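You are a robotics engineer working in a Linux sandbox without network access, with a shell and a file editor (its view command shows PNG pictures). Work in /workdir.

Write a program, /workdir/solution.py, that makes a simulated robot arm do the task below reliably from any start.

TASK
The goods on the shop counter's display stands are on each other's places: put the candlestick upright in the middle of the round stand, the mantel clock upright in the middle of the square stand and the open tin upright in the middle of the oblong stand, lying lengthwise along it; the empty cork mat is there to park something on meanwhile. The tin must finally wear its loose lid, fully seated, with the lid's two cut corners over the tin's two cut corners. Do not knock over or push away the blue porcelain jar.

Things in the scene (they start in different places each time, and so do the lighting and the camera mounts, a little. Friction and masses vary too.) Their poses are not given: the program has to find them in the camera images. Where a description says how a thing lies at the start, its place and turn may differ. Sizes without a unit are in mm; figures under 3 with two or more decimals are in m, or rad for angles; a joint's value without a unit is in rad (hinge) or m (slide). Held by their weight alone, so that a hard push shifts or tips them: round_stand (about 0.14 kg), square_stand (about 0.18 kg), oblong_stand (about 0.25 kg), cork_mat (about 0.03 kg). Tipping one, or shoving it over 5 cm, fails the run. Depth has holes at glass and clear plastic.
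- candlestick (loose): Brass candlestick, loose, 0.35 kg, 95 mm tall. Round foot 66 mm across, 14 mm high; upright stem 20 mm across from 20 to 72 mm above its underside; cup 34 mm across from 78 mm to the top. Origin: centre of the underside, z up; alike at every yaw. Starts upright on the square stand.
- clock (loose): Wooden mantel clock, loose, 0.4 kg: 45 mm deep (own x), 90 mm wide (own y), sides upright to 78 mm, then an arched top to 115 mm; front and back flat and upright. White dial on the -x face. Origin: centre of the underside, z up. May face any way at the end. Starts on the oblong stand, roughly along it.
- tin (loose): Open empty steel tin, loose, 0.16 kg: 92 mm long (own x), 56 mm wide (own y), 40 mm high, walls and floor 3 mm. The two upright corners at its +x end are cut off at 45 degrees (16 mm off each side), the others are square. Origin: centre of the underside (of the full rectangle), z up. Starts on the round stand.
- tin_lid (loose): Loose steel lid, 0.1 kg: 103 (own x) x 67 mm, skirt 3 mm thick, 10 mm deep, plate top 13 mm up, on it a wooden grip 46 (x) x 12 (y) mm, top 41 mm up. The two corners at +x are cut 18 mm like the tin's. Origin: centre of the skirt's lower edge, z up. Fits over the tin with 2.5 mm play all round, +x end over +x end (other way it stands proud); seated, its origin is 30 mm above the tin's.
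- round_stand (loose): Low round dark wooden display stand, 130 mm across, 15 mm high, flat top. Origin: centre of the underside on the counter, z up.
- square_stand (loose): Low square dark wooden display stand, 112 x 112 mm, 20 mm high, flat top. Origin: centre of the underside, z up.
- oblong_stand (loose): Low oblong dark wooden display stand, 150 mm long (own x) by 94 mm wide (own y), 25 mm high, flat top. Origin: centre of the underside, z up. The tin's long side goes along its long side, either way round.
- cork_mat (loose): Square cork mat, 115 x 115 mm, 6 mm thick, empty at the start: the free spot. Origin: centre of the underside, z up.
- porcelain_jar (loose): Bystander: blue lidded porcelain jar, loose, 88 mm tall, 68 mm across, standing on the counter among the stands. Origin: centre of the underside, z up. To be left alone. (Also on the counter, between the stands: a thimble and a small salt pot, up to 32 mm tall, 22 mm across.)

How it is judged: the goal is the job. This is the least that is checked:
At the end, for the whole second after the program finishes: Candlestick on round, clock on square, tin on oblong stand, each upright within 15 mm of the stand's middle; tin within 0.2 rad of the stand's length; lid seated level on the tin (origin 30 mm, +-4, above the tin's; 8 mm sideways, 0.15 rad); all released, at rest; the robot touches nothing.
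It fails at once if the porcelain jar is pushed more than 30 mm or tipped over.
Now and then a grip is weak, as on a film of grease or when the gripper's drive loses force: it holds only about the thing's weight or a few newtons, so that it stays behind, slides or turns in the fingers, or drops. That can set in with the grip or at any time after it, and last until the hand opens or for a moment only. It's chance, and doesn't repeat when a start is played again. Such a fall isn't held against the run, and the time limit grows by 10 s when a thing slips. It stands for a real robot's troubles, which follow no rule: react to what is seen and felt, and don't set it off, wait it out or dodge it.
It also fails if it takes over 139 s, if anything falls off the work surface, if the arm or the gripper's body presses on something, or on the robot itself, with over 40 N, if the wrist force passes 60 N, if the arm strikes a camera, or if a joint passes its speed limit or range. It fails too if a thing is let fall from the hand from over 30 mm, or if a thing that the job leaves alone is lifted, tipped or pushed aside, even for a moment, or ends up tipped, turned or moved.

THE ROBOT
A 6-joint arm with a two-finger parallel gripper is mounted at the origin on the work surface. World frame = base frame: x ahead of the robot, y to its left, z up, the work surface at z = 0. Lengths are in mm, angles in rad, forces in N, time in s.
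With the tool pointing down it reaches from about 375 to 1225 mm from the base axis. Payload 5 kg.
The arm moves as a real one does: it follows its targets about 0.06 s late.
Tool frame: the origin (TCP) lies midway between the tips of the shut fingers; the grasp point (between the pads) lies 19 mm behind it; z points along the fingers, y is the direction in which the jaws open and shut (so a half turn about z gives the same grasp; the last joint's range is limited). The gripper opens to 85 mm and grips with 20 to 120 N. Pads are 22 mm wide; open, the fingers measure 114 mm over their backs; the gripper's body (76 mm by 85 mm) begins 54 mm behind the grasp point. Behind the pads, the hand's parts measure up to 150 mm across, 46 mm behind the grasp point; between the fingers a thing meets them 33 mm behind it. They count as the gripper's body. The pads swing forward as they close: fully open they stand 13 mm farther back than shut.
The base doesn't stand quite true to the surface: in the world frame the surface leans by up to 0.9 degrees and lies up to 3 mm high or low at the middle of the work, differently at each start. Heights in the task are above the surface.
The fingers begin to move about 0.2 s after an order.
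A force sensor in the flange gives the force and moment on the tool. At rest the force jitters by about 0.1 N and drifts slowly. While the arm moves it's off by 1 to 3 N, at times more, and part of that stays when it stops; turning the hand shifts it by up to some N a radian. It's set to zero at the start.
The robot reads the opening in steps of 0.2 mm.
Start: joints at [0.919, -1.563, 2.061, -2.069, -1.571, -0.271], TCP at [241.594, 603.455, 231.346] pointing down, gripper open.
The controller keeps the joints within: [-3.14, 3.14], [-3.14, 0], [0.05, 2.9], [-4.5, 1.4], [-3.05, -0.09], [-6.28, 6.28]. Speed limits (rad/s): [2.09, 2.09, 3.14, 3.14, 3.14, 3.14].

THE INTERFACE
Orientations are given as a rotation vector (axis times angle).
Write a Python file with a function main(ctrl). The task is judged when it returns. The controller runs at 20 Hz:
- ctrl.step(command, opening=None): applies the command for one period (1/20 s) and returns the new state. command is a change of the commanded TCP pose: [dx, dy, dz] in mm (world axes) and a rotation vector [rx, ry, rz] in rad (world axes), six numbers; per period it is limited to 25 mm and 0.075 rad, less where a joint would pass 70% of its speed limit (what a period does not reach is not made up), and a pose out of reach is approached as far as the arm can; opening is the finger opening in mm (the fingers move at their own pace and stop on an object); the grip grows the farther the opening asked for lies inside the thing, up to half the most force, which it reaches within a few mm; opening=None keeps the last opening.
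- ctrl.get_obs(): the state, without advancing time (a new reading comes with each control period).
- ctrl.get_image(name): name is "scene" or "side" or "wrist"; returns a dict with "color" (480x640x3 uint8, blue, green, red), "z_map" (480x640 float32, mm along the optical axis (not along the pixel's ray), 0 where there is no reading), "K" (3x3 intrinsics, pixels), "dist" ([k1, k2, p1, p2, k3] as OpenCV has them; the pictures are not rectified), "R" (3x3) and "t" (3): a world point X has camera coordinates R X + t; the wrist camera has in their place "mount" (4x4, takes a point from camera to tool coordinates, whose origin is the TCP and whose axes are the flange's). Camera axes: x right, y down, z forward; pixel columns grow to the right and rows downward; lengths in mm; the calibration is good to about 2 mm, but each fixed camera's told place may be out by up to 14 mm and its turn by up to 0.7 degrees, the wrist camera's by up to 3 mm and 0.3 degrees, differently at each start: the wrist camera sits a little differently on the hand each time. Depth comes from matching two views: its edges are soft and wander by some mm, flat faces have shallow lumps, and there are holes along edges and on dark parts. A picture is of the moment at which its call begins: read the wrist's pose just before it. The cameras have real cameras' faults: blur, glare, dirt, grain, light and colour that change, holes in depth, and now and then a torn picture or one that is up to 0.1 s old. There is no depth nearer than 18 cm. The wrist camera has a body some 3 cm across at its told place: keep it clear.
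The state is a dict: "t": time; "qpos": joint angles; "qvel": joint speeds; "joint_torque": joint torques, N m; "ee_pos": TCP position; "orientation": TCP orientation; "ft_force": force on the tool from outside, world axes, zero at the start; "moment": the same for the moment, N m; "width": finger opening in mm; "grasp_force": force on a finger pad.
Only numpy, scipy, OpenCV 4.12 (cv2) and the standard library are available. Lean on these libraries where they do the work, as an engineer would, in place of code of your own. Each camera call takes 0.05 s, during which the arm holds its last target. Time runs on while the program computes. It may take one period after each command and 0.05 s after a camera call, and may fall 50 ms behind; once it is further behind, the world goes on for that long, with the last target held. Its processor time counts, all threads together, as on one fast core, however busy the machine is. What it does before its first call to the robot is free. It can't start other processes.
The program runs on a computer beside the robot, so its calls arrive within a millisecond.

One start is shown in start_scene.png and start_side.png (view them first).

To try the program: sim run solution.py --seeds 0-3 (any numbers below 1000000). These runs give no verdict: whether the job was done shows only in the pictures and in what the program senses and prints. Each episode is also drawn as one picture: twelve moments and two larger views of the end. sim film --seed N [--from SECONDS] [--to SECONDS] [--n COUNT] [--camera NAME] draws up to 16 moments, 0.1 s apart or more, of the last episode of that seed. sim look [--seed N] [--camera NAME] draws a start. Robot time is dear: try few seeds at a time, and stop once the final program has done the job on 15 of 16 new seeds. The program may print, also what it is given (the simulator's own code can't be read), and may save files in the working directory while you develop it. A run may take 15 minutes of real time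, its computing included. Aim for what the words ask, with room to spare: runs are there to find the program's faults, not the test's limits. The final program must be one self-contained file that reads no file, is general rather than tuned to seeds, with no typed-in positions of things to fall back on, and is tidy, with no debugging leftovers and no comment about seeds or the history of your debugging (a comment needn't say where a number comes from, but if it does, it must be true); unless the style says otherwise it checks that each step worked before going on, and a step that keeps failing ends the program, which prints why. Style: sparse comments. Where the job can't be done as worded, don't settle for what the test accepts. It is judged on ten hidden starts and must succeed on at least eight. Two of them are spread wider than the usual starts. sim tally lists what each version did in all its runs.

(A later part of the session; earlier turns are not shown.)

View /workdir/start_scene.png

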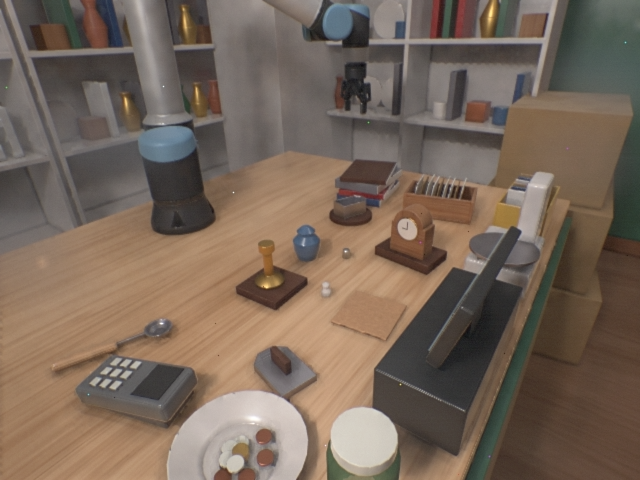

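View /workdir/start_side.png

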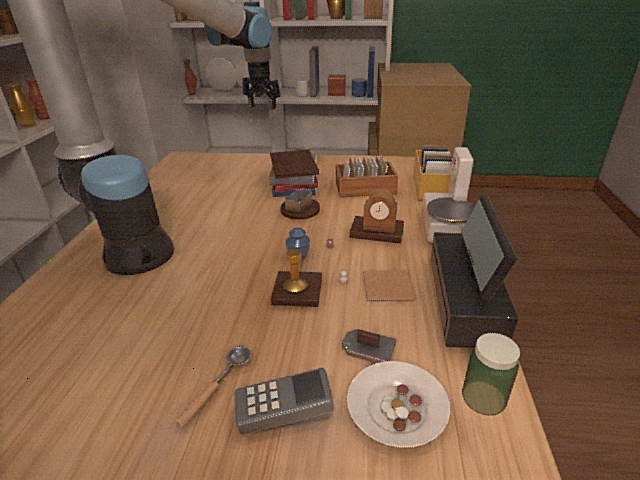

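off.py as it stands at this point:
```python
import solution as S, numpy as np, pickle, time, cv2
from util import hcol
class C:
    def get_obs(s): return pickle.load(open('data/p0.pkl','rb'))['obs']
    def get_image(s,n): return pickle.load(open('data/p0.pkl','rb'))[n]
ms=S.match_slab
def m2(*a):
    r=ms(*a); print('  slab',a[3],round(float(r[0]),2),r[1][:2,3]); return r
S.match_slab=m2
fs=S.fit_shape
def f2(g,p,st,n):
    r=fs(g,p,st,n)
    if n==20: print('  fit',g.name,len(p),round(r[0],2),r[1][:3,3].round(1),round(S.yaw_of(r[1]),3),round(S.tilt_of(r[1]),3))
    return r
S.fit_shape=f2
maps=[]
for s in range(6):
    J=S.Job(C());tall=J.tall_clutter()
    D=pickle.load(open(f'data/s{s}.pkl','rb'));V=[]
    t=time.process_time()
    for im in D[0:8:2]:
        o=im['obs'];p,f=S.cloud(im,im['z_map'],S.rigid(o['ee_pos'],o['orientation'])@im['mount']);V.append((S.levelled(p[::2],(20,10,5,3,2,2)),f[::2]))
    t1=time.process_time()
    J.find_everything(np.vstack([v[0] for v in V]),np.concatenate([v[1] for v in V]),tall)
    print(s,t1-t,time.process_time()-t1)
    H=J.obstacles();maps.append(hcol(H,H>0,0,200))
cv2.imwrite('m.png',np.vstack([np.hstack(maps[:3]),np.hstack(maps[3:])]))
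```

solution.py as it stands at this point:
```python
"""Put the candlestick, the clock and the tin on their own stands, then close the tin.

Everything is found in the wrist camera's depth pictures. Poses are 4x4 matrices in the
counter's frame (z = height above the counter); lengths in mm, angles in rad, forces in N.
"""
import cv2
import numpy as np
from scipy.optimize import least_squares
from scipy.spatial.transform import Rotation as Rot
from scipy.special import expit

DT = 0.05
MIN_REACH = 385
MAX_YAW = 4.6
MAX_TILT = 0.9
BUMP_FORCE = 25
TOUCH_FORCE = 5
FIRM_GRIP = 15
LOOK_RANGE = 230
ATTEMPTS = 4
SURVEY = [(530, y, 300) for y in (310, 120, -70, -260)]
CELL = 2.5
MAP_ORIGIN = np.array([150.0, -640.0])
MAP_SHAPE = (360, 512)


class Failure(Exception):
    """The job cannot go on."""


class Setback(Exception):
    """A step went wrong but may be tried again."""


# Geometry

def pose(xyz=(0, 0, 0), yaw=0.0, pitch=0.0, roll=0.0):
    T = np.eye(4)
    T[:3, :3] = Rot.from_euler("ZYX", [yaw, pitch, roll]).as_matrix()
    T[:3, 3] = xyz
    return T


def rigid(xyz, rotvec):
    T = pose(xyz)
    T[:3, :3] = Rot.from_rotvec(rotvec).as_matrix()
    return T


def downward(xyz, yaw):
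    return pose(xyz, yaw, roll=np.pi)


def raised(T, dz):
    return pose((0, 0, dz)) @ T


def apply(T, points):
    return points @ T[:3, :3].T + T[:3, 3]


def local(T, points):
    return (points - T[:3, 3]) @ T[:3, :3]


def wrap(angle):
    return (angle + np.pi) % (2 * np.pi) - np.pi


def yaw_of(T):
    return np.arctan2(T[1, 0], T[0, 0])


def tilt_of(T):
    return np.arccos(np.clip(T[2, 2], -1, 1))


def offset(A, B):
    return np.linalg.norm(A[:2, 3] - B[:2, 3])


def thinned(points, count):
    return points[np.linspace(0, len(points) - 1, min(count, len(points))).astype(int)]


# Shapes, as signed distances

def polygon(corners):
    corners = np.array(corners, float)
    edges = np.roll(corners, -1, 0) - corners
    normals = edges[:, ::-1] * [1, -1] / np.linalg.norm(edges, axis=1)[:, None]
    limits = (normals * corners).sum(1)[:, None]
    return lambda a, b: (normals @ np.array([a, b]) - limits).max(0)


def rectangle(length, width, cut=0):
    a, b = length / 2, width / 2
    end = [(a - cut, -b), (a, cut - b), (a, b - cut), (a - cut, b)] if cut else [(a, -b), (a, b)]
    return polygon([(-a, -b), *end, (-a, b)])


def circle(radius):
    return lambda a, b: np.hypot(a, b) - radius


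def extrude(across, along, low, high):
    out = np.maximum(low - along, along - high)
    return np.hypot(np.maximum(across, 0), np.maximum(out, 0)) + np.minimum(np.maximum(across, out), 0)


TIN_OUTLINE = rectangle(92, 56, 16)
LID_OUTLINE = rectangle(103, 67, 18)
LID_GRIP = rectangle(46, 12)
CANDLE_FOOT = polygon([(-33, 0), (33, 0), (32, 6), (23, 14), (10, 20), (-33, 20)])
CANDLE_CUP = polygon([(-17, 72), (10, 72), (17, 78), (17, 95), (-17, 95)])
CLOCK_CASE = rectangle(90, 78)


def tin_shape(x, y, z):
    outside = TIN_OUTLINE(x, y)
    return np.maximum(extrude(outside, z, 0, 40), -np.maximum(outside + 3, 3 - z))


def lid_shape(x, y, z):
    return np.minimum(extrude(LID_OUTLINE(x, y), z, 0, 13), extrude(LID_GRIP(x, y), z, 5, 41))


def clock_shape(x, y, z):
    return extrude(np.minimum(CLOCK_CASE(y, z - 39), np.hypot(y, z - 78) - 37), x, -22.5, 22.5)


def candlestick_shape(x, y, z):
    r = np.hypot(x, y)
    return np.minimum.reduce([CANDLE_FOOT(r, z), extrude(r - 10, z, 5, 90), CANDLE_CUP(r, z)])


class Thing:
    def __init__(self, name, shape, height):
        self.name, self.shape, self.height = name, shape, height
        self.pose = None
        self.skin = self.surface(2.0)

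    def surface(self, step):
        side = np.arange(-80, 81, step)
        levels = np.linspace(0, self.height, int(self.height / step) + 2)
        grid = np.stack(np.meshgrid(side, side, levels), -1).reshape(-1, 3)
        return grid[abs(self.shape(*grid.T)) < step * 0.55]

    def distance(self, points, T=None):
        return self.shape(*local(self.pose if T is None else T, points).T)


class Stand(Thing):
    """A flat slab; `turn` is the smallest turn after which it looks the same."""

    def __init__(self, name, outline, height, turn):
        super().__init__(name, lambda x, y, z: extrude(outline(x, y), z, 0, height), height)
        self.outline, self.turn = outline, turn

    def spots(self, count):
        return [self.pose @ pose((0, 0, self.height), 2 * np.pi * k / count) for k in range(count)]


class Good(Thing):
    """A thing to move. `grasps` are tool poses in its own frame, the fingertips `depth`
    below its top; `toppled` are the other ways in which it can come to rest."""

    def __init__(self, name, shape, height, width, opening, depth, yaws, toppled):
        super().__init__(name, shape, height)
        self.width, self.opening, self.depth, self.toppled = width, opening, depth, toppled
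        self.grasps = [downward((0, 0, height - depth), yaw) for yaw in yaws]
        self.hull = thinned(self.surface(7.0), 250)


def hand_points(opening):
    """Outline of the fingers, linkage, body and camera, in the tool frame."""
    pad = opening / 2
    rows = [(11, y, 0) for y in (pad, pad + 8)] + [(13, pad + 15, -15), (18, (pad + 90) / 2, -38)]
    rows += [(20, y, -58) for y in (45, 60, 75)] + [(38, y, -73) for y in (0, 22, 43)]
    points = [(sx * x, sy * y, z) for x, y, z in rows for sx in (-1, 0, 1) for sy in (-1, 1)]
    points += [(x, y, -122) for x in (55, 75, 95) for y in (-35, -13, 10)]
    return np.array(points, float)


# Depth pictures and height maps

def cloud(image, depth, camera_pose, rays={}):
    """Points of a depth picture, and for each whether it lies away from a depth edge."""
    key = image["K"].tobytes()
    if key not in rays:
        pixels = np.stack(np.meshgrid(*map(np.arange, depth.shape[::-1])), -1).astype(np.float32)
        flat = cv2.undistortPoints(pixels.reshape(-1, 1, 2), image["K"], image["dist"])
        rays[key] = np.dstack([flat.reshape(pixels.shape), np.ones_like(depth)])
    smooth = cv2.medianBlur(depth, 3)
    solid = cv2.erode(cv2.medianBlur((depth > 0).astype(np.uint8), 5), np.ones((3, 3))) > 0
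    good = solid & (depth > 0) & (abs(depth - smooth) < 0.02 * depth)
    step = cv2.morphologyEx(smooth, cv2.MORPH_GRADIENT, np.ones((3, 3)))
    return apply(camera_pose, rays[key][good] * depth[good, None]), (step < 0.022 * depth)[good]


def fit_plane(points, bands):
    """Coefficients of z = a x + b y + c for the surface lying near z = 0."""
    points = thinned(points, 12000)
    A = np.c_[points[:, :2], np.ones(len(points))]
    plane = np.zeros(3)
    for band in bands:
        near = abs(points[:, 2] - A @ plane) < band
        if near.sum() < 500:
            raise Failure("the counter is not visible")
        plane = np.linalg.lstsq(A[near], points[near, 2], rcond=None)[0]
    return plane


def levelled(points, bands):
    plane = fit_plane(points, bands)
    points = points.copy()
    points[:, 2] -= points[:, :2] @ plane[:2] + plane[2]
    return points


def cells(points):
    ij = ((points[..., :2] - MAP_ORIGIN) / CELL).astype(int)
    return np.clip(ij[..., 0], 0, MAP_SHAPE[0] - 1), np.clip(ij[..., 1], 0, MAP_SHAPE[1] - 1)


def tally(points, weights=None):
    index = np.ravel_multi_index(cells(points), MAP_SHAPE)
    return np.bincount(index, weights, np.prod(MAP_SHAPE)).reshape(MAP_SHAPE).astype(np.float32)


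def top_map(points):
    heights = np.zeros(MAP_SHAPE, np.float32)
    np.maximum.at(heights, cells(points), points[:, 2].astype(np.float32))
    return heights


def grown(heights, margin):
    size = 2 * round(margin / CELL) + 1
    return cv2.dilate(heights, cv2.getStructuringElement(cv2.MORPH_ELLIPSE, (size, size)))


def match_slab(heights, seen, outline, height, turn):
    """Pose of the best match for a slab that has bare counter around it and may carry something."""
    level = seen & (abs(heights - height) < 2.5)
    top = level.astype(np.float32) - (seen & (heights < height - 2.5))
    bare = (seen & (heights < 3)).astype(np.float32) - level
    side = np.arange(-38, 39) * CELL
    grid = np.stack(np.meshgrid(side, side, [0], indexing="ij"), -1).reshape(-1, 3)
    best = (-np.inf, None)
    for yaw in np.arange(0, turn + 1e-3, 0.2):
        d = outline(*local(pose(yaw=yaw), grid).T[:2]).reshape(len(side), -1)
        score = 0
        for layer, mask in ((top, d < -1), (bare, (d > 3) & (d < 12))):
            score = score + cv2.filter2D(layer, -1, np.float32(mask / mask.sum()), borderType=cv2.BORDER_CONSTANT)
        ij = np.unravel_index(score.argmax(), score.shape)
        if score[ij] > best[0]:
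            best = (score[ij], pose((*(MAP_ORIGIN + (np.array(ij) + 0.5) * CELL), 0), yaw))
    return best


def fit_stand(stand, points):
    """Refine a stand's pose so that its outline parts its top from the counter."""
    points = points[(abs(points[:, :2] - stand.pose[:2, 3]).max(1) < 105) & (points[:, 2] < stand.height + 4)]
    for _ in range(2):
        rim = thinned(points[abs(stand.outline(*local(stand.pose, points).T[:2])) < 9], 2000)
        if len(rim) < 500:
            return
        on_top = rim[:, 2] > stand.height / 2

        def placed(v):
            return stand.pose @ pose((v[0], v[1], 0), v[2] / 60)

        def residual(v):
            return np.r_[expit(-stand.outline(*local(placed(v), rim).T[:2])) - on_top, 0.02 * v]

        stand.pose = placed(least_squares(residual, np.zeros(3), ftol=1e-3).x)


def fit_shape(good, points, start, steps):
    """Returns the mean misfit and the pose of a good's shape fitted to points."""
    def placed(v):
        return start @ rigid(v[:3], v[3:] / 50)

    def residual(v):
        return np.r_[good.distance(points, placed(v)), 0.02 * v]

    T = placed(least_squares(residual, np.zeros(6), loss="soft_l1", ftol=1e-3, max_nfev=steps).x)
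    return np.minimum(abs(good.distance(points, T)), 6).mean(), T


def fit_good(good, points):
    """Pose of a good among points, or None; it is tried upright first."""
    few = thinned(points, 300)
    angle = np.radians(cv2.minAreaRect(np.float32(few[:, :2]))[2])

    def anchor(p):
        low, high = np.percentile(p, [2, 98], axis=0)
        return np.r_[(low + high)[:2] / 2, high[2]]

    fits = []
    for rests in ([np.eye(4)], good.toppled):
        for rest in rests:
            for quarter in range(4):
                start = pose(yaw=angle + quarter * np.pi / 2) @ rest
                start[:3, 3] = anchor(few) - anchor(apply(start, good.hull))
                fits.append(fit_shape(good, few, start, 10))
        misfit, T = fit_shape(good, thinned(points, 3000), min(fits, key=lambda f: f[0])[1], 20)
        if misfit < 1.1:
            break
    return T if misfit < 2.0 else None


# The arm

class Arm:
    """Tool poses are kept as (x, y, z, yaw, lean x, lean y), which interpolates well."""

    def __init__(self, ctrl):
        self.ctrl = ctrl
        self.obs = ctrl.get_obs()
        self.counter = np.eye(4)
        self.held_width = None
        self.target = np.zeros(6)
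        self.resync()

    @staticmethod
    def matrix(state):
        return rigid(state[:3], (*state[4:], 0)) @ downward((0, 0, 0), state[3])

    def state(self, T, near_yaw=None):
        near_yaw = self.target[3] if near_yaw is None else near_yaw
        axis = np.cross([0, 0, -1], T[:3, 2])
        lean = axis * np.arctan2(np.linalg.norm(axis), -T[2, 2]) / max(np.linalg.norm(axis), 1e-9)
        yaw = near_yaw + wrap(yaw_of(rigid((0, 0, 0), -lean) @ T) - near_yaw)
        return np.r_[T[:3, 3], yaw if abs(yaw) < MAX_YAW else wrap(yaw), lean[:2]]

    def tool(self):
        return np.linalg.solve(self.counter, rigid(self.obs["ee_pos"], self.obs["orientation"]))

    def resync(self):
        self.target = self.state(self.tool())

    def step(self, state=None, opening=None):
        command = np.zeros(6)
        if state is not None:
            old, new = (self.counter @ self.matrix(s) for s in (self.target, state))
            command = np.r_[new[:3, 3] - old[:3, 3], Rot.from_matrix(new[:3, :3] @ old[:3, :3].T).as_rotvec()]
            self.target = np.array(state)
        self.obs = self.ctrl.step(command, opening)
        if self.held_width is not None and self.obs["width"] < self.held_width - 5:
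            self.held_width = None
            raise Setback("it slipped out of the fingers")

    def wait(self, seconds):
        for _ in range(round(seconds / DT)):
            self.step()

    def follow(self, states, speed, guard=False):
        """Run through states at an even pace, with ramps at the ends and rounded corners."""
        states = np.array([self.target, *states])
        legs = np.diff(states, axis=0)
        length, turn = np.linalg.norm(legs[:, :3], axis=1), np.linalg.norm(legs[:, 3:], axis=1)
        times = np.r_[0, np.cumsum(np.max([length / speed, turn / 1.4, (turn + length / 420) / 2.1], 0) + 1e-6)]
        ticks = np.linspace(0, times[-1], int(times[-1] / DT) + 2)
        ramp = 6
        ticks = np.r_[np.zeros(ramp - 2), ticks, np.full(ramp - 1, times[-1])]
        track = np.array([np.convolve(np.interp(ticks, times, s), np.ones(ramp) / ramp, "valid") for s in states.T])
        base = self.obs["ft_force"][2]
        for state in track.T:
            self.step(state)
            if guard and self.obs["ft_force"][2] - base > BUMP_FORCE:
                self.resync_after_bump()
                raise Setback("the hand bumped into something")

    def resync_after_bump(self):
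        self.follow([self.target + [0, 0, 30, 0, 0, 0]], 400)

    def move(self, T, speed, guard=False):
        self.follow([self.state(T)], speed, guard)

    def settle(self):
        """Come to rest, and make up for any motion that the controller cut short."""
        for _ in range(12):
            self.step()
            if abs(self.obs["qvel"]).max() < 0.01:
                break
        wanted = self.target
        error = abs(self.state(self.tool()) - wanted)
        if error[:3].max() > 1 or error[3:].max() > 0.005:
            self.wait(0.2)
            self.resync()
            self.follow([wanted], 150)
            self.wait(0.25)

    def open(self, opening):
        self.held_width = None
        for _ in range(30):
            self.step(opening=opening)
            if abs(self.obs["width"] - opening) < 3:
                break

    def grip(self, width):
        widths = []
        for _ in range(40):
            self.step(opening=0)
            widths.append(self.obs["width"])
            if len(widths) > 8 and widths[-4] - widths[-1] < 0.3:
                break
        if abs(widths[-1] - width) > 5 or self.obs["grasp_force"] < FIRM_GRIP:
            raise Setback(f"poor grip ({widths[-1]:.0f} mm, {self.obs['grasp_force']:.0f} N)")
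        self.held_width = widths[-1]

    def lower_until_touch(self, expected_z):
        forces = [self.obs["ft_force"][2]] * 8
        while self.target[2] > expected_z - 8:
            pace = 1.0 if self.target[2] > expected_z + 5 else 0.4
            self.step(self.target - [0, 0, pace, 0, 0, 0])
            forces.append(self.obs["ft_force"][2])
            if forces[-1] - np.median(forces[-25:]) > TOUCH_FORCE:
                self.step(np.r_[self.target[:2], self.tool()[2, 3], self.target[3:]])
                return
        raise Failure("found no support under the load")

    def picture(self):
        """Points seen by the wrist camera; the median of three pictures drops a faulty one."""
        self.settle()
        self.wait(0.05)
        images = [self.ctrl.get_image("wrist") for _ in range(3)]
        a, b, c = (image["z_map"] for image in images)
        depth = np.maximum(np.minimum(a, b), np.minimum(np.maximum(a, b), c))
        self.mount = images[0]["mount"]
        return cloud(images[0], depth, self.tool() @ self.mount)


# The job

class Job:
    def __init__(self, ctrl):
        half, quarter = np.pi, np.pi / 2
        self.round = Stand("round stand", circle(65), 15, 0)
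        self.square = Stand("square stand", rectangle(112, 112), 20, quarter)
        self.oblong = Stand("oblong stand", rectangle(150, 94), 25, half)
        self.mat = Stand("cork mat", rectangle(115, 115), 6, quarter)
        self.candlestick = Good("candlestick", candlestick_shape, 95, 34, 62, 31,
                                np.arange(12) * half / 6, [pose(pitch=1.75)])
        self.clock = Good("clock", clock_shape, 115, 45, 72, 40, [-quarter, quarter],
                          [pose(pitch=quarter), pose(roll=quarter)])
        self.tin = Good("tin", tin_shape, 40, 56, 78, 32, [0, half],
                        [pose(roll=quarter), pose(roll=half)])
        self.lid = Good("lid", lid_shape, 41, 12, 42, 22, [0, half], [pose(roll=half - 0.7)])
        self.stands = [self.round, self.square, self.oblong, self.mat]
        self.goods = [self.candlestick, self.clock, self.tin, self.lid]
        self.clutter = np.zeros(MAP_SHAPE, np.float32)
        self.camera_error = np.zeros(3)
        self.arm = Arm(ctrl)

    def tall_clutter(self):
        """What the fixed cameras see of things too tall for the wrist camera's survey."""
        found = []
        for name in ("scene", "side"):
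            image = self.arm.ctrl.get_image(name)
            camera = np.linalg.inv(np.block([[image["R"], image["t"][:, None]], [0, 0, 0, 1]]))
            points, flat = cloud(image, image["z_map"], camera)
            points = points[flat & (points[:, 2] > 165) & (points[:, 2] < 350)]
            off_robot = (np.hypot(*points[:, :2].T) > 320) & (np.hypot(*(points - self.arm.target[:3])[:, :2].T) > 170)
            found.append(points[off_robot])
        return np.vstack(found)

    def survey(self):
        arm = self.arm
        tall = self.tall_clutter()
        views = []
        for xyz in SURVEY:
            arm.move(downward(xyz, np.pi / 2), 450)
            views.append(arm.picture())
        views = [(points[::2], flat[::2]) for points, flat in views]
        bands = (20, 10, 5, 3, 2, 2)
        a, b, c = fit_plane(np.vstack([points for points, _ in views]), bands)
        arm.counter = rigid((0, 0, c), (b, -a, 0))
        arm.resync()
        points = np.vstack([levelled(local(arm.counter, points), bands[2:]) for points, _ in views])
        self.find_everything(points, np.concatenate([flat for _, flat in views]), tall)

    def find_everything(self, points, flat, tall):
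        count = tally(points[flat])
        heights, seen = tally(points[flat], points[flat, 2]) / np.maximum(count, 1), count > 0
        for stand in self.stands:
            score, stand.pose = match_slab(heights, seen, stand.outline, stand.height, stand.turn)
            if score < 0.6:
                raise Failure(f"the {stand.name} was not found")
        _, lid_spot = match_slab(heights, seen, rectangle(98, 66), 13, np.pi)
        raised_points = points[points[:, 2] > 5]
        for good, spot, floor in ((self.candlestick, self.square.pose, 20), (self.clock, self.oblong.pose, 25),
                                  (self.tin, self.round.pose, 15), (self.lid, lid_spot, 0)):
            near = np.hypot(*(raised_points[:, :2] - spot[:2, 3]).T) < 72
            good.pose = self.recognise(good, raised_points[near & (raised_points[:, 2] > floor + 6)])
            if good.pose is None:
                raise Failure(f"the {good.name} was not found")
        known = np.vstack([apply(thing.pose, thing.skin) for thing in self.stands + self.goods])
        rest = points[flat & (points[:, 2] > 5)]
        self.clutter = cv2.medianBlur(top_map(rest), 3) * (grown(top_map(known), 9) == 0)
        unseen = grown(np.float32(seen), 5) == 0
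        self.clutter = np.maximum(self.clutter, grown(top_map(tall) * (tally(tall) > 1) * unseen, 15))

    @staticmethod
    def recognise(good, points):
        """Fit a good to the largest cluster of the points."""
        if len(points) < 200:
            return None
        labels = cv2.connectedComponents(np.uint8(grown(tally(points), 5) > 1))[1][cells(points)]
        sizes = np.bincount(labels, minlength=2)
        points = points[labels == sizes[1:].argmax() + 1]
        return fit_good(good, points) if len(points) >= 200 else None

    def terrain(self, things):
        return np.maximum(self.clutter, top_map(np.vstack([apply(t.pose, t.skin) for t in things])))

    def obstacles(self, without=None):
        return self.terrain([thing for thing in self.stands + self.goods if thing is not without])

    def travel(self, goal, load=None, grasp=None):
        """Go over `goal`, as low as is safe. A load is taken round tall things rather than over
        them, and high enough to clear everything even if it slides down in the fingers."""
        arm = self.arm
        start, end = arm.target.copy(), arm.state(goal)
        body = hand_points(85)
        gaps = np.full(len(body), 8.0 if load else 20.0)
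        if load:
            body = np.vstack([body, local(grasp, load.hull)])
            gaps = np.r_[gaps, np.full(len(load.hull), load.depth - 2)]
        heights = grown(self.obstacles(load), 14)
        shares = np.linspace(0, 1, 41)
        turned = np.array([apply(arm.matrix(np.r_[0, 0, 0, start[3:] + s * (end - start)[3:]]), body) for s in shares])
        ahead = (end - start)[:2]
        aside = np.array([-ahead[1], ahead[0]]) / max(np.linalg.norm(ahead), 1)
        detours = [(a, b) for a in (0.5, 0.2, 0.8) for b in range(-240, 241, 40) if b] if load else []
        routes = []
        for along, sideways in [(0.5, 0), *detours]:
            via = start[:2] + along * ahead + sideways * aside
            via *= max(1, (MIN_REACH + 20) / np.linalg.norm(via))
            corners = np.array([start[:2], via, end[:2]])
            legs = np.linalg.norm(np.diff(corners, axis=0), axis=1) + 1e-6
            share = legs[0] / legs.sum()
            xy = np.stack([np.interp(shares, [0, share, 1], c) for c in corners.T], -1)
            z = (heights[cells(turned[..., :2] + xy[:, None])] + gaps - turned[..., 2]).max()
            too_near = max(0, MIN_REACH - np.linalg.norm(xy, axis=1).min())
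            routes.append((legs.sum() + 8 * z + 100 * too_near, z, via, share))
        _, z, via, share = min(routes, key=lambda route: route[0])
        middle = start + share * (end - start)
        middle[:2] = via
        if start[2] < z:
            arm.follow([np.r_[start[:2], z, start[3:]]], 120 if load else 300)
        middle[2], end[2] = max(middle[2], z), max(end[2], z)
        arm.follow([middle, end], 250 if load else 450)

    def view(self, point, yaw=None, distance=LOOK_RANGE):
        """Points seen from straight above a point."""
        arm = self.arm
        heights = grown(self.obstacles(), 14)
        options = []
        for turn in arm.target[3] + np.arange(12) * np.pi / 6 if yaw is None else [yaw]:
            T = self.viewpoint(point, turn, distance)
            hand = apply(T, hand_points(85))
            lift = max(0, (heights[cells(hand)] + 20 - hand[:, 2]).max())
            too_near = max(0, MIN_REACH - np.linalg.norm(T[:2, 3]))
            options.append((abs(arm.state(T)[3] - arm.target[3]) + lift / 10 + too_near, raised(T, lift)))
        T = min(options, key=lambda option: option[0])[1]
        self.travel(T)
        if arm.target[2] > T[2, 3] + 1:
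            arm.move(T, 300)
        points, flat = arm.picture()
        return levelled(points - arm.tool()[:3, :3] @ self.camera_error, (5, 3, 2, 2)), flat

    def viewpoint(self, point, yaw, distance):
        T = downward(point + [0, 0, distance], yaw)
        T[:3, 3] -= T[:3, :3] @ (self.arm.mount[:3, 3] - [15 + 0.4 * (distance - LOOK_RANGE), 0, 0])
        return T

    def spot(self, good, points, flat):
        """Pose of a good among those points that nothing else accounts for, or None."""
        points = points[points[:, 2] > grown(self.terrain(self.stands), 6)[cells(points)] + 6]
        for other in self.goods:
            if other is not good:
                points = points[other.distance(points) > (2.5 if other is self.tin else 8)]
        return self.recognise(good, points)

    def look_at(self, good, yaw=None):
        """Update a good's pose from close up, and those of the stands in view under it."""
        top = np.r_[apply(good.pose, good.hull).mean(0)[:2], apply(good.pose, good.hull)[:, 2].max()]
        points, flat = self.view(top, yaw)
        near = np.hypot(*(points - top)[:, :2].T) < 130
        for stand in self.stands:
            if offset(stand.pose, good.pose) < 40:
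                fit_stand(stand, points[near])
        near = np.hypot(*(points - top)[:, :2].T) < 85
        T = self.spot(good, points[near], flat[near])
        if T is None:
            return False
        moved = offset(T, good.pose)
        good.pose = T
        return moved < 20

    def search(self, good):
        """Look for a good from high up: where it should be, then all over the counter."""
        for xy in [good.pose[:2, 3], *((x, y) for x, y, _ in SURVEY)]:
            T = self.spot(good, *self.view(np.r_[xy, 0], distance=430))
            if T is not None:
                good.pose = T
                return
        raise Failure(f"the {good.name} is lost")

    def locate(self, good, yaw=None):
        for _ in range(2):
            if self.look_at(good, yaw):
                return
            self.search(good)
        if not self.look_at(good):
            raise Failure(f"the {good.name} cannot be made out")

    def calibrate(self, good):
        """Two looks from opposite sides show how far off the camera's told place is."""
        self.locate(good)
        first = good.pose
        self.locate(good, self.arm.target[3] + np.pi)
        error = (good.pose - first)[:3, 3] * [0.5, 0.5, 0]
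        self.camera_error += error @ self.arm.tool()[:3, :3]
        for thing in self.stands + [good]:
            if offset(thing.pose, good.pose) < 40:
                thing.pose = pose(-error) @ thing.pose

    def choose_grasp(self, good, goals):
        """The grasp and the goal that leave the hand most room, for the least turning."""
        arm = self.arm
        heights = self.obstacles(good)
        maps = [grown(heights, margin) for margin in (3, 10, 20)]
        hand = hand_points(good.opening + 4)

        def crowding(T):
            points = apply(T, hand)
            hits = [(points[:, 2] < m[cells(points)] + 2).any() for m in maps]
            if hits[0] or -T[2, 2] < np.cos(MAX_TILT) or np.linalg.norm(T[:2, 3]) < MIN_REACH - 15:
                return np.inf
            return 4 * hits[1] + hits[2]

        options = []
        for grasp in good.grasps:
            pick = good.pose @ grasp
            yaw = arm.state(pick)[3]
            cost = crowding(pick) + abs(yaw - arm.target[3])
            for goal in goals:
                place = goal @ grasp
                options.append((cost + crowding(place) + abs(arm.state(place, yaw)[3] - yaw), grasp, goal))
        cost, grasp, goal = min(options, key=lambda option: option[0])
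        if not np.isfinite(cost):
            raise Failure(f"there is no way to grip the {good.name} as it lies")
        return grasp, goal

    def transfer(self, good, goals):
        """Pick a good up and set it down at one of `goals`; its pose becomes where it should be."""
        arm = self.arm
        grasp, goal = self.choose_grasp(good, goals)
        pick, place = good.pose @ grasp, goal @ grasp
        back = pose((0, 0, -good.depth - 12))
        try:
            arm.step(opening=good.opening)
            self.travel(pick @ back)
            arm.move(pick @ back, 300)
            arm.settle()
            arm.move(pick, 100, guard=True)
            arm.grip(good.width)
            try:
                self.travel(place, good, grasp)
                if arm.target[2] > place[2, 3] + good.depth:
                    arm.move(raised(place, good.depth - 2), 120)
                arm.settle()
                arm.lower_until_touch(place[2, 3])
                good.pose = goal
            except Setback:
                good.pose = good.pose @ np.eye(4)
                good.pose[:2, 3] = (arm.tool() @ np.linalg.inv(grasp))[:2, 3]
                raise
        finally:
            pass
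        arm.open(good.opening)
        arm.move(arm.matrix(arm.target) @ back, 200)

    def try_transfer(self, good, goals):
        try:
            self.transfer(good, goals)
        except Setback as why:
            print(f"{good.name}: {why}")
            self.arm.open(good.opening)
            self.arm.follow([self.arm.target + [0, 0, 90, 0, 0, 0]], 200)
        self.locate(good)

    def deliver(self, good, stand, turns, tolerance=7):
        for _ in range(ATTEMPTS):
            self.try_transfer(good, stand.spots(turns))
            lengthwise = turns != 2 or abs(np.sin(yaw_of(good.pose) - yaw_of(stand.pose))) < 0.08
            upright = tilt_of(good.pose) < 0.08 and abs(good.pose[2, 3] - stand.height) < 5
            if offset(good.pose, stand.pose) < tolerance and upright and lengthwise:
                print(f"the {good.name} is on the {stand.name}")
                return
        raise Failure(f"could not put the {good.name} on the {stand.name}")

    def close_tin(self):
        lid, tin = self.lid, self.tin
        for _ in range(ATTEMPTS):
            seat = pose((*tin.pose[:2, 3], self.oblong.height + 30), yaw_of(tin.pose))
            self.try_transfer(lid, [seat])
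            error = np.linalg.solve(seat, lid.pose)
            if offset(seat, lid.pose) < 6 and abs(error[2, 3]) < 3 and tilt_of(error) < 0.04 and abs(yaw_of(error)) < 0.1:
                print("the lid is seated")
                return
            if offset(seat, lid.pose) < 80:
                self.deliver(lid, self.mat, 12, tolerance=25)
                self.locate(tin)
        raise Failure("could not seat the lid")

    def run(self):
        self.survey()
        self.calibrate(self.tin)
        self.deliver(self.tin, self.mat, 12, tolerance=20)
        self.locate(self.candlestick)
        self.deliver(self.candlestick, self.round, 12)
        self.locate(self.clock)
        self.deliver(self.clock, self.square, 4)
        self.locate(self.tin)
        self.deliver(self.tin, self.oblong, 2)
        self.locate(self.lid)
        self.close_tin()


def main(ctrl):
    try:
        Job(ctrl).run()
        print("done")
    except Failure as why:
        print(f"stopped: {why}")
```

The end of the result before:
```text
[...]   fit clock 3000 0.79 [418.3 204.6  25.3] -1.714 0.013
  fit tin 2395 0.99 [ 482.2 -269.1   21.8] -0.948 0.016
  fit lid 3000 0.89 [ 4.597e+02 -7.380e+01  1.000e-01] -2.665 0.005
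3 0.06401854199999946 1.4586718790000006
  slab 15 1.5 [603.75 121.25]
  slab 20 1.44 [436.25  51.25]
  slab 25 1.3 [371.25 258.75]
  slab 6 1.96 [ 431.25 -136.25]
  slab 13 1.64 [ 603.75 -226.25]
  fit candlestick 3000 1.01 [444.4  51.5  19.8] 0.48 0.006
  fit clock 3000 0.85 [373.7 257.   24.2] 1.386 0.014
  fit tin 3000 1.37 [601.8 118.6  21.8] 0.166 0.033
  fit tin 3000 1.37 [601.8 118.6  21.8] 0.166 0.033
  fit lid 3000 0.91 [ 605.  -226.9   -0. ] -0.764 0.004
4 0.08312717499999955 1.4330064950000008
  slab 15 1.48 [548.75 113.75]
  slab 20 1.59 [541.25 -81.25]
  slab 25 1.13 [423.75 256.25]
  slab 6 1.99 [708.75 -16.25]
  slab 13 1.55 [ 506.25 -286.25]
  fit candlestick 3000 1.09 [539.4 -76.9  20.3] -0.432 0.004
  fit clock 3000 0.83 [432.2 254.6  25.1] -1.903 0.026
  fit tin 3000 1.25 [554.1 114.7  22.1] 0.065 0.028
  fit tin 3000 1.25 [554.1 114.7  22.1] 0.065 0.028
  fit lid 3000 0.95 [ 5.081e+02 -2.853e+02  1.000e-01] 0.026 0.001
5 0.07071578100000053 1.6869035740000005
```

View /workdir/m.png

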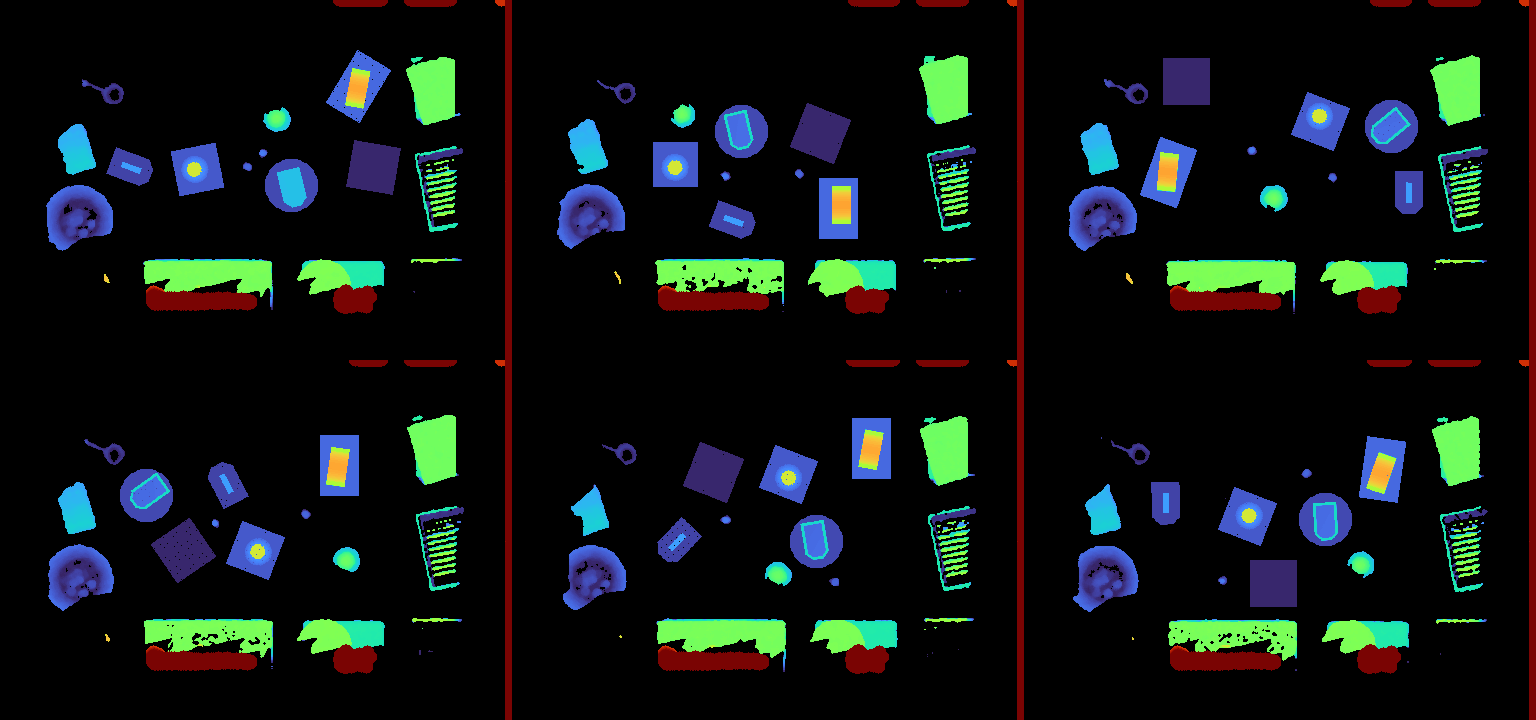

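```bash
cd /workdir; python3 - <<'E'
s=open('solution.py').read()
old=s[s.index("    @staticmethod\n    def recognise"):s.index("    def terrain")]
new='''    def recognise(self, good, points, standing_out):
        """Fit a good to the largest cluster of the points that stand out."""
        if standing_out.sum() < 200:
            return None
        labels = cv2.connectedComponents(np.uint8(grown(tally(points[standing_out]), 5) > 1))[1][cells(points)]
        chosen = standing_out & (labels == np.bincount(labels[standing_out], minlength=2)[1:].argmax() + 1)
        if chosen.sum() < 200:
            return None
        if good is self.tin:  # its floor is too thin to stand out
            walls = cv2.convexHull(np.float32(points[chosen, :2]))[:, 0]
            chosen |= polygon(walls)(*points[:, :2].T) < -8
        return fit_good(good, points[chosen])

'''
s=s.replace(old,new)
s=s.replace('''        raised_points = points[points[:, 2] > 5]
''','')
s=s.replace('''            near = np.hypot(*(raised_points[:, :2] - spot[:2, 3]).T) < 72
            good.pose = self.recognise(good, raised_points[near & (raised_points[:, 2] > floor + 6)])
''','''            near = points[np.hypot(*(points[:, :2] - spot[:2, 3]).T) < 72]
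            good.pose = self.recognise(good, near, near[:, 2] > floor + 6)
''')
s=s.replace('''        points = points[points[:, 2] > grown(self.terrain(self.stands), 6)[cells(points)] + 6]
        for other in self.goods:
            if other is not good:
                points = points[other.distance(points) > (2.5 if other is self.tin else 8)]
        return self.recognise(good, points)
''','''        out = points[:, 2] > grown(self.terrain(self.stands), 6)[cells(points)] + 6
        for other in self.goods:
            if other is not good:
                out[out] = other.distance(points[out]) > (2.5 if other is self.tin else 8)
        return self.recognise(good, points, out)
''')
s=s.replace("if misfit < 1.1:","if misfit < 1.4:")
open('solution.py','w').write(s)
E
OMP_NUM_THREADS=1 OPENBLAS_NUM_THREADS=1 python3 off.py | grep tin
cat > dbg_tail.py <<'E'

# ---- development logging
import pickle, glob, time, traceback
np.set_printoptions(precision=1, suppress=True, linewidth=150)
LOG={'steps':[],'pics':[],'spots':[]}
def _t(): return LOG['steps'][-1][0] if LOG['steps'] else 0
_fs=fit_shape
def fit_shape(g,p,st,n):
    r=_fs(g,p,st,n)
    if n>=20: print(f' {_t():6.1f} fit',g.name,len(p),round(r[0],2),r[1][:3,3],round(yaw_of(r[1]),3),round(tilt_of(r[1]),3))
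    return r
_sp=Job.spot
def sp(self,good,points,*a):
    T=_sp(self,good,points,*a)
    LOG['spots'].append((_t(),good.name,points.astype(np.float32),self.arm.tool(),T,[s.pose for s in self.stands],self.camera_error.copy()))
    return T
Job.spot=sp
_lo=Arm.lower_until_touch
def lo(self,z):
    _lo(self,z); print(f' {_t():6.1f} touch at',self.target[:3],'yaw %.3f'%wrap(self.target[3]),'dz %.1f'%(self.target[2]-z))
Arm.lower_until_touch=lo
_gr=Arm.grip
def gr(self,w):
    _gr(self,w); print(f' {_t():6.1f} grip',self.target[:3],'%.1f mm %.0f N'%(self.obs['width'],self.obs['grasp_force']))
Arm.grip=gr
class W:
    def __init__(s,c): s.c=c
    def get_obs(s): return s.c.get_obs()
    def get_image(s,n):
        im=s.c.get_image(n)
        if n=='wrist' and (not LOG['pics'] or LOG['pics'][-1][0]!=_t()): LOG['pics'].append((_t(),cv2.imencode('.jpg',im['color'])[1]))
        return im
    def step(s,c,o=None):
        ob=s.c.step(c,o); LOG['steps'].append([ob['t'],*ob['ee_pos'],*ob['ft_force'],ob['width'],ob['grasp_force'],*ob['moment']]); return ob
_main=main
def main(ctrl):
    try: _main(W(ctrl))
    except Exception: print(traceback.format_exc())
    n='data/r%03d.pkl'%len(glob.glob('data/r*.pkl')); print(n,'t',_t()); pickle.dump(LOG,open(n,'wb'))
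E
cat > go.sh <<'E'
cat solution.py dbg_tail.py > dbg.py; sim run dbg.py --seeds $1
E
sh go.sh 0
```

```text
  fit tin 3000 1.22 [620.3  90.8  15.4] 0.249 0.005
  fit tin 3000 1.15 [476.8 -72.2  15.7] 0.228 0.012
  fit tin 3000 1.02 [469.1 272.2  15.5] -0.883 0.012
  fit tin 3000 1.01 [ 485.2 -267.4   18.2] -0.956 0.127
  fit tin 3000 1.24 [601.6 117.7  15.3] 0.168 0.01
  fit tin 3000 1.17 [554.3 114.2  15.6] 0.062 0.007
seed 0: ran (65.23 s, 0.97 s of it while the program computed)
  peaks (forces smoothed over 0.04 s; joint_speed as a share of its limit): {'wrist_N': 12.74, 'joint_speed': 0.47}
  printed:
        4.5 fit candlestick 3000 0.96 [ 573.7 -152.6   20.1] -2.391 0.007
        4.5 fit clock 3000 0.65 [370.3 255.4  25. ] 1.381 0.009
        4.5 fit tin 3000 1.18 [620.1  90.5  15.2] 0.266 0.02
        4.5 fit lid 3000 0.8 [ 569.4 -312.1    0. ] 1.206 0.003
        6.8 fit tin 3000 0.67 [620.3  91.5  15.1] 0.261 0.003
        9.7 fit tin 3000 0.64 [620.9  94.6  15.1] 0.261 0.0
       12.7 grip [620.6  93.1  23.1] 55.1 mm 66 N
       16.7 touch at [568.7 293.7  14.6] yaw -2.789 dz 0.6
       18.5 fit tin 3000 0.64 [568.9 294.    6.1] 0.362 0.002
    the tin is on the cork mat
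       20.1 fit candlestick 3000 0.94 [ 574.2 -151.    20. ] 1.571 0.013
       22.4 grip [ 574.6 -150.2   84. ] 32.0 mm 60 N
       26.4 touch at [612.6  91.6  80. ] yaw -2.618 dz 1.0
       28.0 fit candlestick 3000 1.11 [612.6  92.1  15.1] 0.921 0.005
    the candlestick is on the round stand
       29.3 fit clock 3000 0.76 [370.2 256.2  24.9] -1.766 0.01
       32.0 grip [369.7 256.8  99.9] 44.3 mm 63 N
       38.4 touch at [ 575.3 -145.1   95.6] yaw -2.924 dz 0.6
       40.4 fit clock 3000 0.73 [ 574.8 -144.    19.9] -1.333 0.004
    the clock is on the square stand
       41.9 fit tin 3000 0.64 [568.8 294.1   6.1] 0.358 0.003
       44.3 grip [568.8 294.1  14.1] 55.1 mm 65 N
       48.2 touch at [368.2 257.9  32.5] yaw 2.690 dz -0.5
       50.1 fit tin 3000 0.67 [368.4 258.4  25. ] -0.455 0.001
    the tin is on the oblong stand
       52.6 fit lid 3000 0.48 [ 569.9 -309.4    0. ] 1.194 0.001
       55.9 grip [ 569.9 -309.4   19. ] 10.6 mm 60 N
       62.2 touch at [368.4 258.4  72.5] yaw 2.687 dz -1.5
       63.8 fit lid 3000 0.78 [369.4 258.2  54.9] -0.454 0.0
    the lid is seated
    done
    data/r000.pkl t 63.775
seed 0 drawn, picture: /workdir/pics/film_8_0.png
1 run
```

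View /workdir/pics/film_8_0.png

```bash
cd /workdir; cat > tr.py <<'E'
import pickle,sys,numpy as np
np.set_printoptions(precision=2,suppress=True,linewidth=160)
S=np.array(pickle.load(open('data/r%03d.pkl'%int(sys.argv[1]),'rb'))['steps'])
a=list(map(float,sys.argv[2:]))
for t0,t1 in zip(a[::2],a[1::2]):
    for r in S[(S[:,0]>=t0)&(S[:,0]<=t1)]: print(r)
    print()
E
python3 tr.py 0 11.9 13.5 15.9 17.3 61.5 62.8
```

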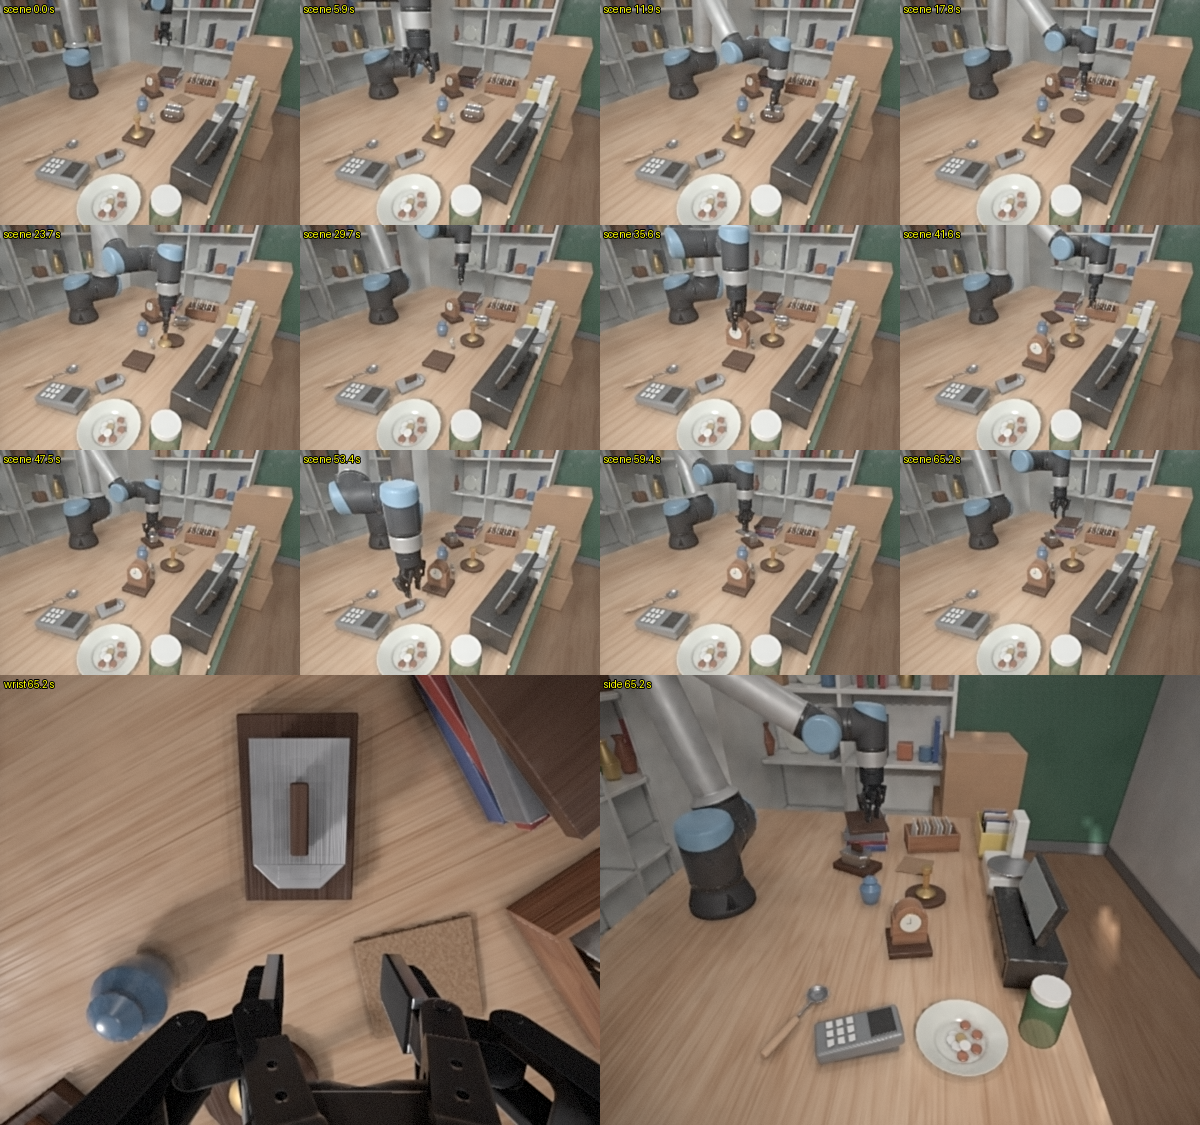

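```text
[ 11.93 620.83  93.07  45.67  -8.89 -13.28   0.57  77.94   0.    -0.43   0.31  -0.09]
[ 11.97 620.77  93.11  40.94  -9.38 -13.24  -0.58  77.94   0.    -0.46   0.36  -0.1 ]
[ 12.03 620.67  93.13  36.77  -9.69 -13.24  -0.9   77.94   0.    -0.45   0.35  -0.08]
[ 12.07 620.63  93.15  33.43  -9.36 -12.05  -0.57  77.94   0.    -0.45   0.34  -0.07]
[ 12.12 620.58  93.19  30.91  -9.15 -12.78  -0.38  77.94   0.    -0.45   0.33  -0.07]
[ 12.18 620.57  93.18  29.26  -9.6  -12.55  -0.81  77.94   0.    -0.45   0.33  -0.08]
[ 12.22 620.57  93.2   28.41  -9.9  -12.19  -0.26  77.94   0.    -0.44   0.34  -0.1 ]
[ 12.28 620.6   93.19  28.27  -9.83 -12.27  -0.09  77.94   0.    -0.44   0.33  -0.08]
[ 12.32 620.66  93.19  28.32  -9.85 -12.04   0.11  77.94   0.    -0.42   0.32  -0.08]
[ 12.38 620.71  93.18  28.38  -9.93 -12.04   0.04  77.94   0.    -0.45   0.34  -0.09]
[ 12.43 620.72  93.18  28.41  -9.78 -12.03  -0.13  72.36   0.    -0.43   0.33  -0.09]
[ 12.47 620.73  93.2   28.44  -9.94 -12.12   0.35  65.34   0.    -0.44   0.33  -0.09]
[ 12.53 620.73  93.19  28.43  -9.9  -12.18   0.07  58.14   0.    -0.42   0.31  -0.09]
[ 12.57 621.16  93.16  28.81  -9.39 -12.2   -0.87  55.08  65.43  -0.47   0.3   -0.1 ]
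[ 12.62 621.08  93.13  28.74  -9.35 -12.29   4.76  55.08  66.22  -0.42   0.28  -0.08]
[ 12.68 621.08  93.14  28.74  -9.49 -12.14   4.3   55.08  66.23  -0.39   0.33  -0.09]
[ 12.72 621.08  93.13  28.73  -9.53 -11.98   4.47  55.08  66.23  -0.41   0.32  -0.08]
[ 12.78 620.96  93.15  28.83  -9.67 -12.03  -2.17  55.08  65.61  -0.44   0.3   -0.07]
[ 12.82 620.6   93.18  29.53  -9.7  -12.26  -2.41  55.08  65.6   -0.43   0.32  -0.09]
[ 12.88 620.49  93.17  31.36 -10.07 -12.33  -2.34  55.08  65.6   -0.46   0.32  -0.1 ]
[ 12.93 620.45  93.15  34.26  -9.5  -13.1   -2.77  55.08  65.6   -0.44   0.3   -0.08]
[ 12.97 620.44  93.11  38.17  -8.89 -13.02  -1.99  55.08  65.59  -0.46   0.32  -0.08]
[ 13.03 620.52  93.06  43.    -9.34 -13.59  -2.06  55.08  65.59  -0.46   0.32  -0.07]
[ 13.07 620.66  93.05  47.89  -8.67 -12.05  -1.26  55.08  65.59  -0.43   0.29  -0.09]
[ 13.12 620.81  93.03  52.06  -9.91 -12.49  -0.35  55.08  65.59  -0.44   0.3   -0.08]
[ 13.18 620.89  93.01  55.19  -9.66 -12.24  -0.7   55.08  65.59  -0.42   0.33  -0.1 ]
[ 13.22 620.93  93.    57.26  -9.74 -12.79  -1.19  55.08  65.59  -0.44   0.3   -0.09]
[ 13.28 620.84  93.42  58.3   -9.66 -13.49  -1.92  55.08  65.59  -0.61   0.29  -0.08]
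[ 13.32 620.41  95.28  58.53  -9.05 -14.41  -1.55  55.08  65.59  -0.64   0.26  -0.09]
[ 13.38 619.33  99.09  58.47  -9.18 -13.05  -2.23  55.08  65.59  -0.64   0.27  -0.1 ]
[ 13.43 617.77 104.91  58.42  -8.84 -12.87  -0.74  55.08  65.59  -0.63   0.27  -0.1 ]
[ 13.47 615.75 112.73  58.47 -10.16 -13.29  -0.79  55.08  65.6   -0.63   0.26  -0.08]

[ 15.93 568.75 293.87  28.84  -9.08 -12.62  -2.    55.08  65.57  -0.45   0.3   -0.11]
[ 15.97 568.76 293.88  27.84  -9.3  -12.49  -1.52  55.08  65.57  -0.45   0.29  -0.12]
[ 16.02 568.77 293.89  26.85  -9.08 -13.49  -1.21  55.08  65.57  -0.46   0.29  -0.1 ]
[ 16.07 568.73 293.87  25.94  -9.13 -13.13  -1.45  55.08  65.57  -0.47   0.31  -0.1 ]
[ 16.12 568.71 293.87  25.39  -9.14 -12.95  -1.68  55.08  65.57  -0.45   0.31  -0.12]
[ 16.18 568.72 293.87  24.99  -9.39 -13.04  -1.36  55.08  65.57  -0.47   0.31  -0.08]
[ 16.23 568.73 293.9   24.6   -9.11 -13.12  -1.48  55.08  65.57  -0.46   0.31  -0.1 ]
[ 16.27 568.75 293.89  24.23  -9.23 -13.21  -1.21  55.08  65.57  -0.47   0.3   -0.1 ]
[ 16.32 568.75 293.9   23.83  -9.44 -13.15  -1.14  55.08  65.57  -0.48   0.31  -0.1 ]
[ 16.38 568.73 293.9   23.41  -9.81 -13.47  -1.36  55.08  65.57  -0.46   0.31  -0.1 ]
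[ 16.43 568.75 293.91  23.04  -9.75 -13.31  -1.29  55.08  65.57  -0.47   0.32  -0.09]
[ 16.48 568.74 293.91  22.64  -9.25 -12.88  -1.4   55.08  65.57  -0.45   0.31  -0.09]
[ 16.52 568.74 293.91  22.24  -9.22 -12.8   -1.25  55.08  65.57  -0.47   0.3   -0.11]
[ 16.57 568.74 293.92  21.83  -9.25 -13.03  -1.52  55.08  65.57  -0.47   0.27  -0.09]
[ 16.62 568.76 293.92  21.45 -14.5  -14.5   12.03  55.08  67.01  -0.84   1.62  -0.1 ]
[ 16.68 568.99 293.98  21.46 -11.18 -13.18   5.48  55.08  66.62  -0.55   0.85  -0.08]
[ 16.73 568.92 293.96  21.52  -9.17 -12.6   -1.14  55.08  65.83  -0.44   0.25  -0.09]
[ 16.77 568.85 293.94  21.51  -9.14 -12.8   -0.77  55.08  65.82  -0.42   0.2   -0.09]
[ 16.82 568.85 293.94  21.53  -9.07 -12.89  -0.71  55.08  65.82  -0.4    0.2   -0.07]
[ 16.88 568.83 293.94  21.49  -9.15 -12.68  -0.65  55.08  65.82  -0.44   0.23  -0.1 ]
[ 16.93 568.82 293.93  21.5   -9.23 -12.99  -0.06  60.84   0.    -0.49   0.3   -0.1 ]
[ 16.98 568.83 293.94  21.51  -9.37 -13.02  -0.15  68.04   0.    -0.47   0.32  -0.1 ]
[ 17.02 568.85 293.93  21.51  -9.35 -13.07  -0.17  74.88   0.    -0.46   0.32  -0.1 ]
[ 17.07 568.87 293.93  21.54  -9.4  -12.77  -0.21  77.94   0.    -0.46   0.31  -0.08]
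[ 17.12 568.78 293.92  21.76  -9.47 -12.96  -0.29  77.94   0.    -0.47   0.32  -0.09]
[ 17.18 568.67 293.86  23.08  -9.45 -12.94  -0.9   77.94   0.    -0.47   0.33  -0.09]
[ 17.23 568.62 293.82  25.88  -9.1  -13.6   -1.63  77.94   0.    -0.49   0.32  -0.08]
[ 17.27 568.64 293.76  30.22  -8.76 -13.46  -1.05  77.94   0.    -0.48   0.31  -0.09]

[ 61.52 368.69 258.11  84.74 -10.65  -6.13  -0.75  11.16  35.94  -0.22   0.34  -0.04]
[ 61.58 368.69 258.1   84.36 -10.37  -6.22  -1.06  11.16  35.94  -0.24   0.33  -0.04]
[ 61.62 368.69 258.11  83.96 -10.16  -6.1   -1.09  11.16  35.94  -0.23   0.33  -0.03]
[ 61.67 368.69 258.12  83.56 -10.3   -6.14  -1.08  11.16  35.94  -0.21   0.35  -0.04]
[ 61.73 368.68 258.12  83.15 -10.    -6.27  -1.26  11.16  35.94  -0.23   0.35  -0.02]
[ 61.77 368.69 258.12  82.77 -10.36  -5.95  -1.08  11.16  35.94  -0.23   0.33  -0.04]
[ 61.83 368.68 258.13  82.35 -10.15  -6.06  -1.05  11.16  35.94  -0.22   0.35  -0.04]
[ 61.88 368.68 258.13  81.95  -9.95  -5.76  -0.95  11.16  35.94  -0.21   0.32  -0.03]
[ 61.92 368.69 258.13  81.56 -10.45  -5.78  -0.09  11.16  36.01  -0.21   0.34  -0.02]
[ 61.98 368.81 258.15  81.27 -10.55  -6.35   3.78  11.16  36.06  -0.3    0.53  -0.03]
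[ 62.02 368.93 258.18  80.96 -10.62  -6.6    3.67  11.16  35.95  -0.36   0.46  -0.02]
[ 62.08 368.96 258.18  80.59 -10.37  -7.07   3.92  11.16  35.94  -0.37   0.42  -0.02]
[ 62.12 368.97 258.18  80.2  -10.23  -7.17   4.05  11.16  35.94  -0.39   0.43  -0.03]
[ 62.17 368.98 258.18  79.81 -10.68  -7.02   4.17  11.16  35.94  -0.39   0.44  -0.03]
[ 62.23 368.95 258.18  79.59  -9.55  -6.14   1.17  11.16  35.68  -0.18   0.19  -0.03]
[ 62.27 368.77 258.15  79.76 -10.36  -6.08  -0.65  11.16  35.32  -0.24   0.37  -0.05]
[ 62.33 368.73 258.15  79.84 -10.55  -6.4   -0.85  11.16  35.32  -0.25   0.36  -0.02]
[ 62.38 368.7  258.14  79.83 -10.44  -6.26  -0.76  11.16  35.32  -0.23   0.36  -0.04]
[ 62.42 368.69 258.13  79.82 -10.74  -6.18  -0.67  11.16  35.32  -0.23   0.36  -0.04]
[ 62.48 368.71 258.15  79.84 -10.48  -6.23   0.35  17.1    0.    -0.24   0.35  -0.03]
[ 62.52 368.75 258.16  79.88 -10.56  -6.17   0.52  24.48   0.    -0.26   0.36  -0.04]
[ 62.58 368.75 258.16  79.88 -10.59  -6.19   0.51  32.04   0.    -0.21   0.36  -0.02]
[ 62.62 368.74 258.15  79.87 -10.56  -6.24   0.56  39.42   0.    -0.25   0.38  -0.04]
[ 62.67 368.66 258.13  80.1  -10.6   -6.11  -0.56  41.94   0.    -0.25   0.37  -0.02]
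[ 62.73 368.61 258.08  81.42  -9.78  -6.91  -1.39  41.94   0.    -0.24   0.36  -0.03]
[ 62.77 368.55 258.05  84.13  -9.91  -7.34  -1.02  41.94   0.    -0.22   0.35  -0.03]
```

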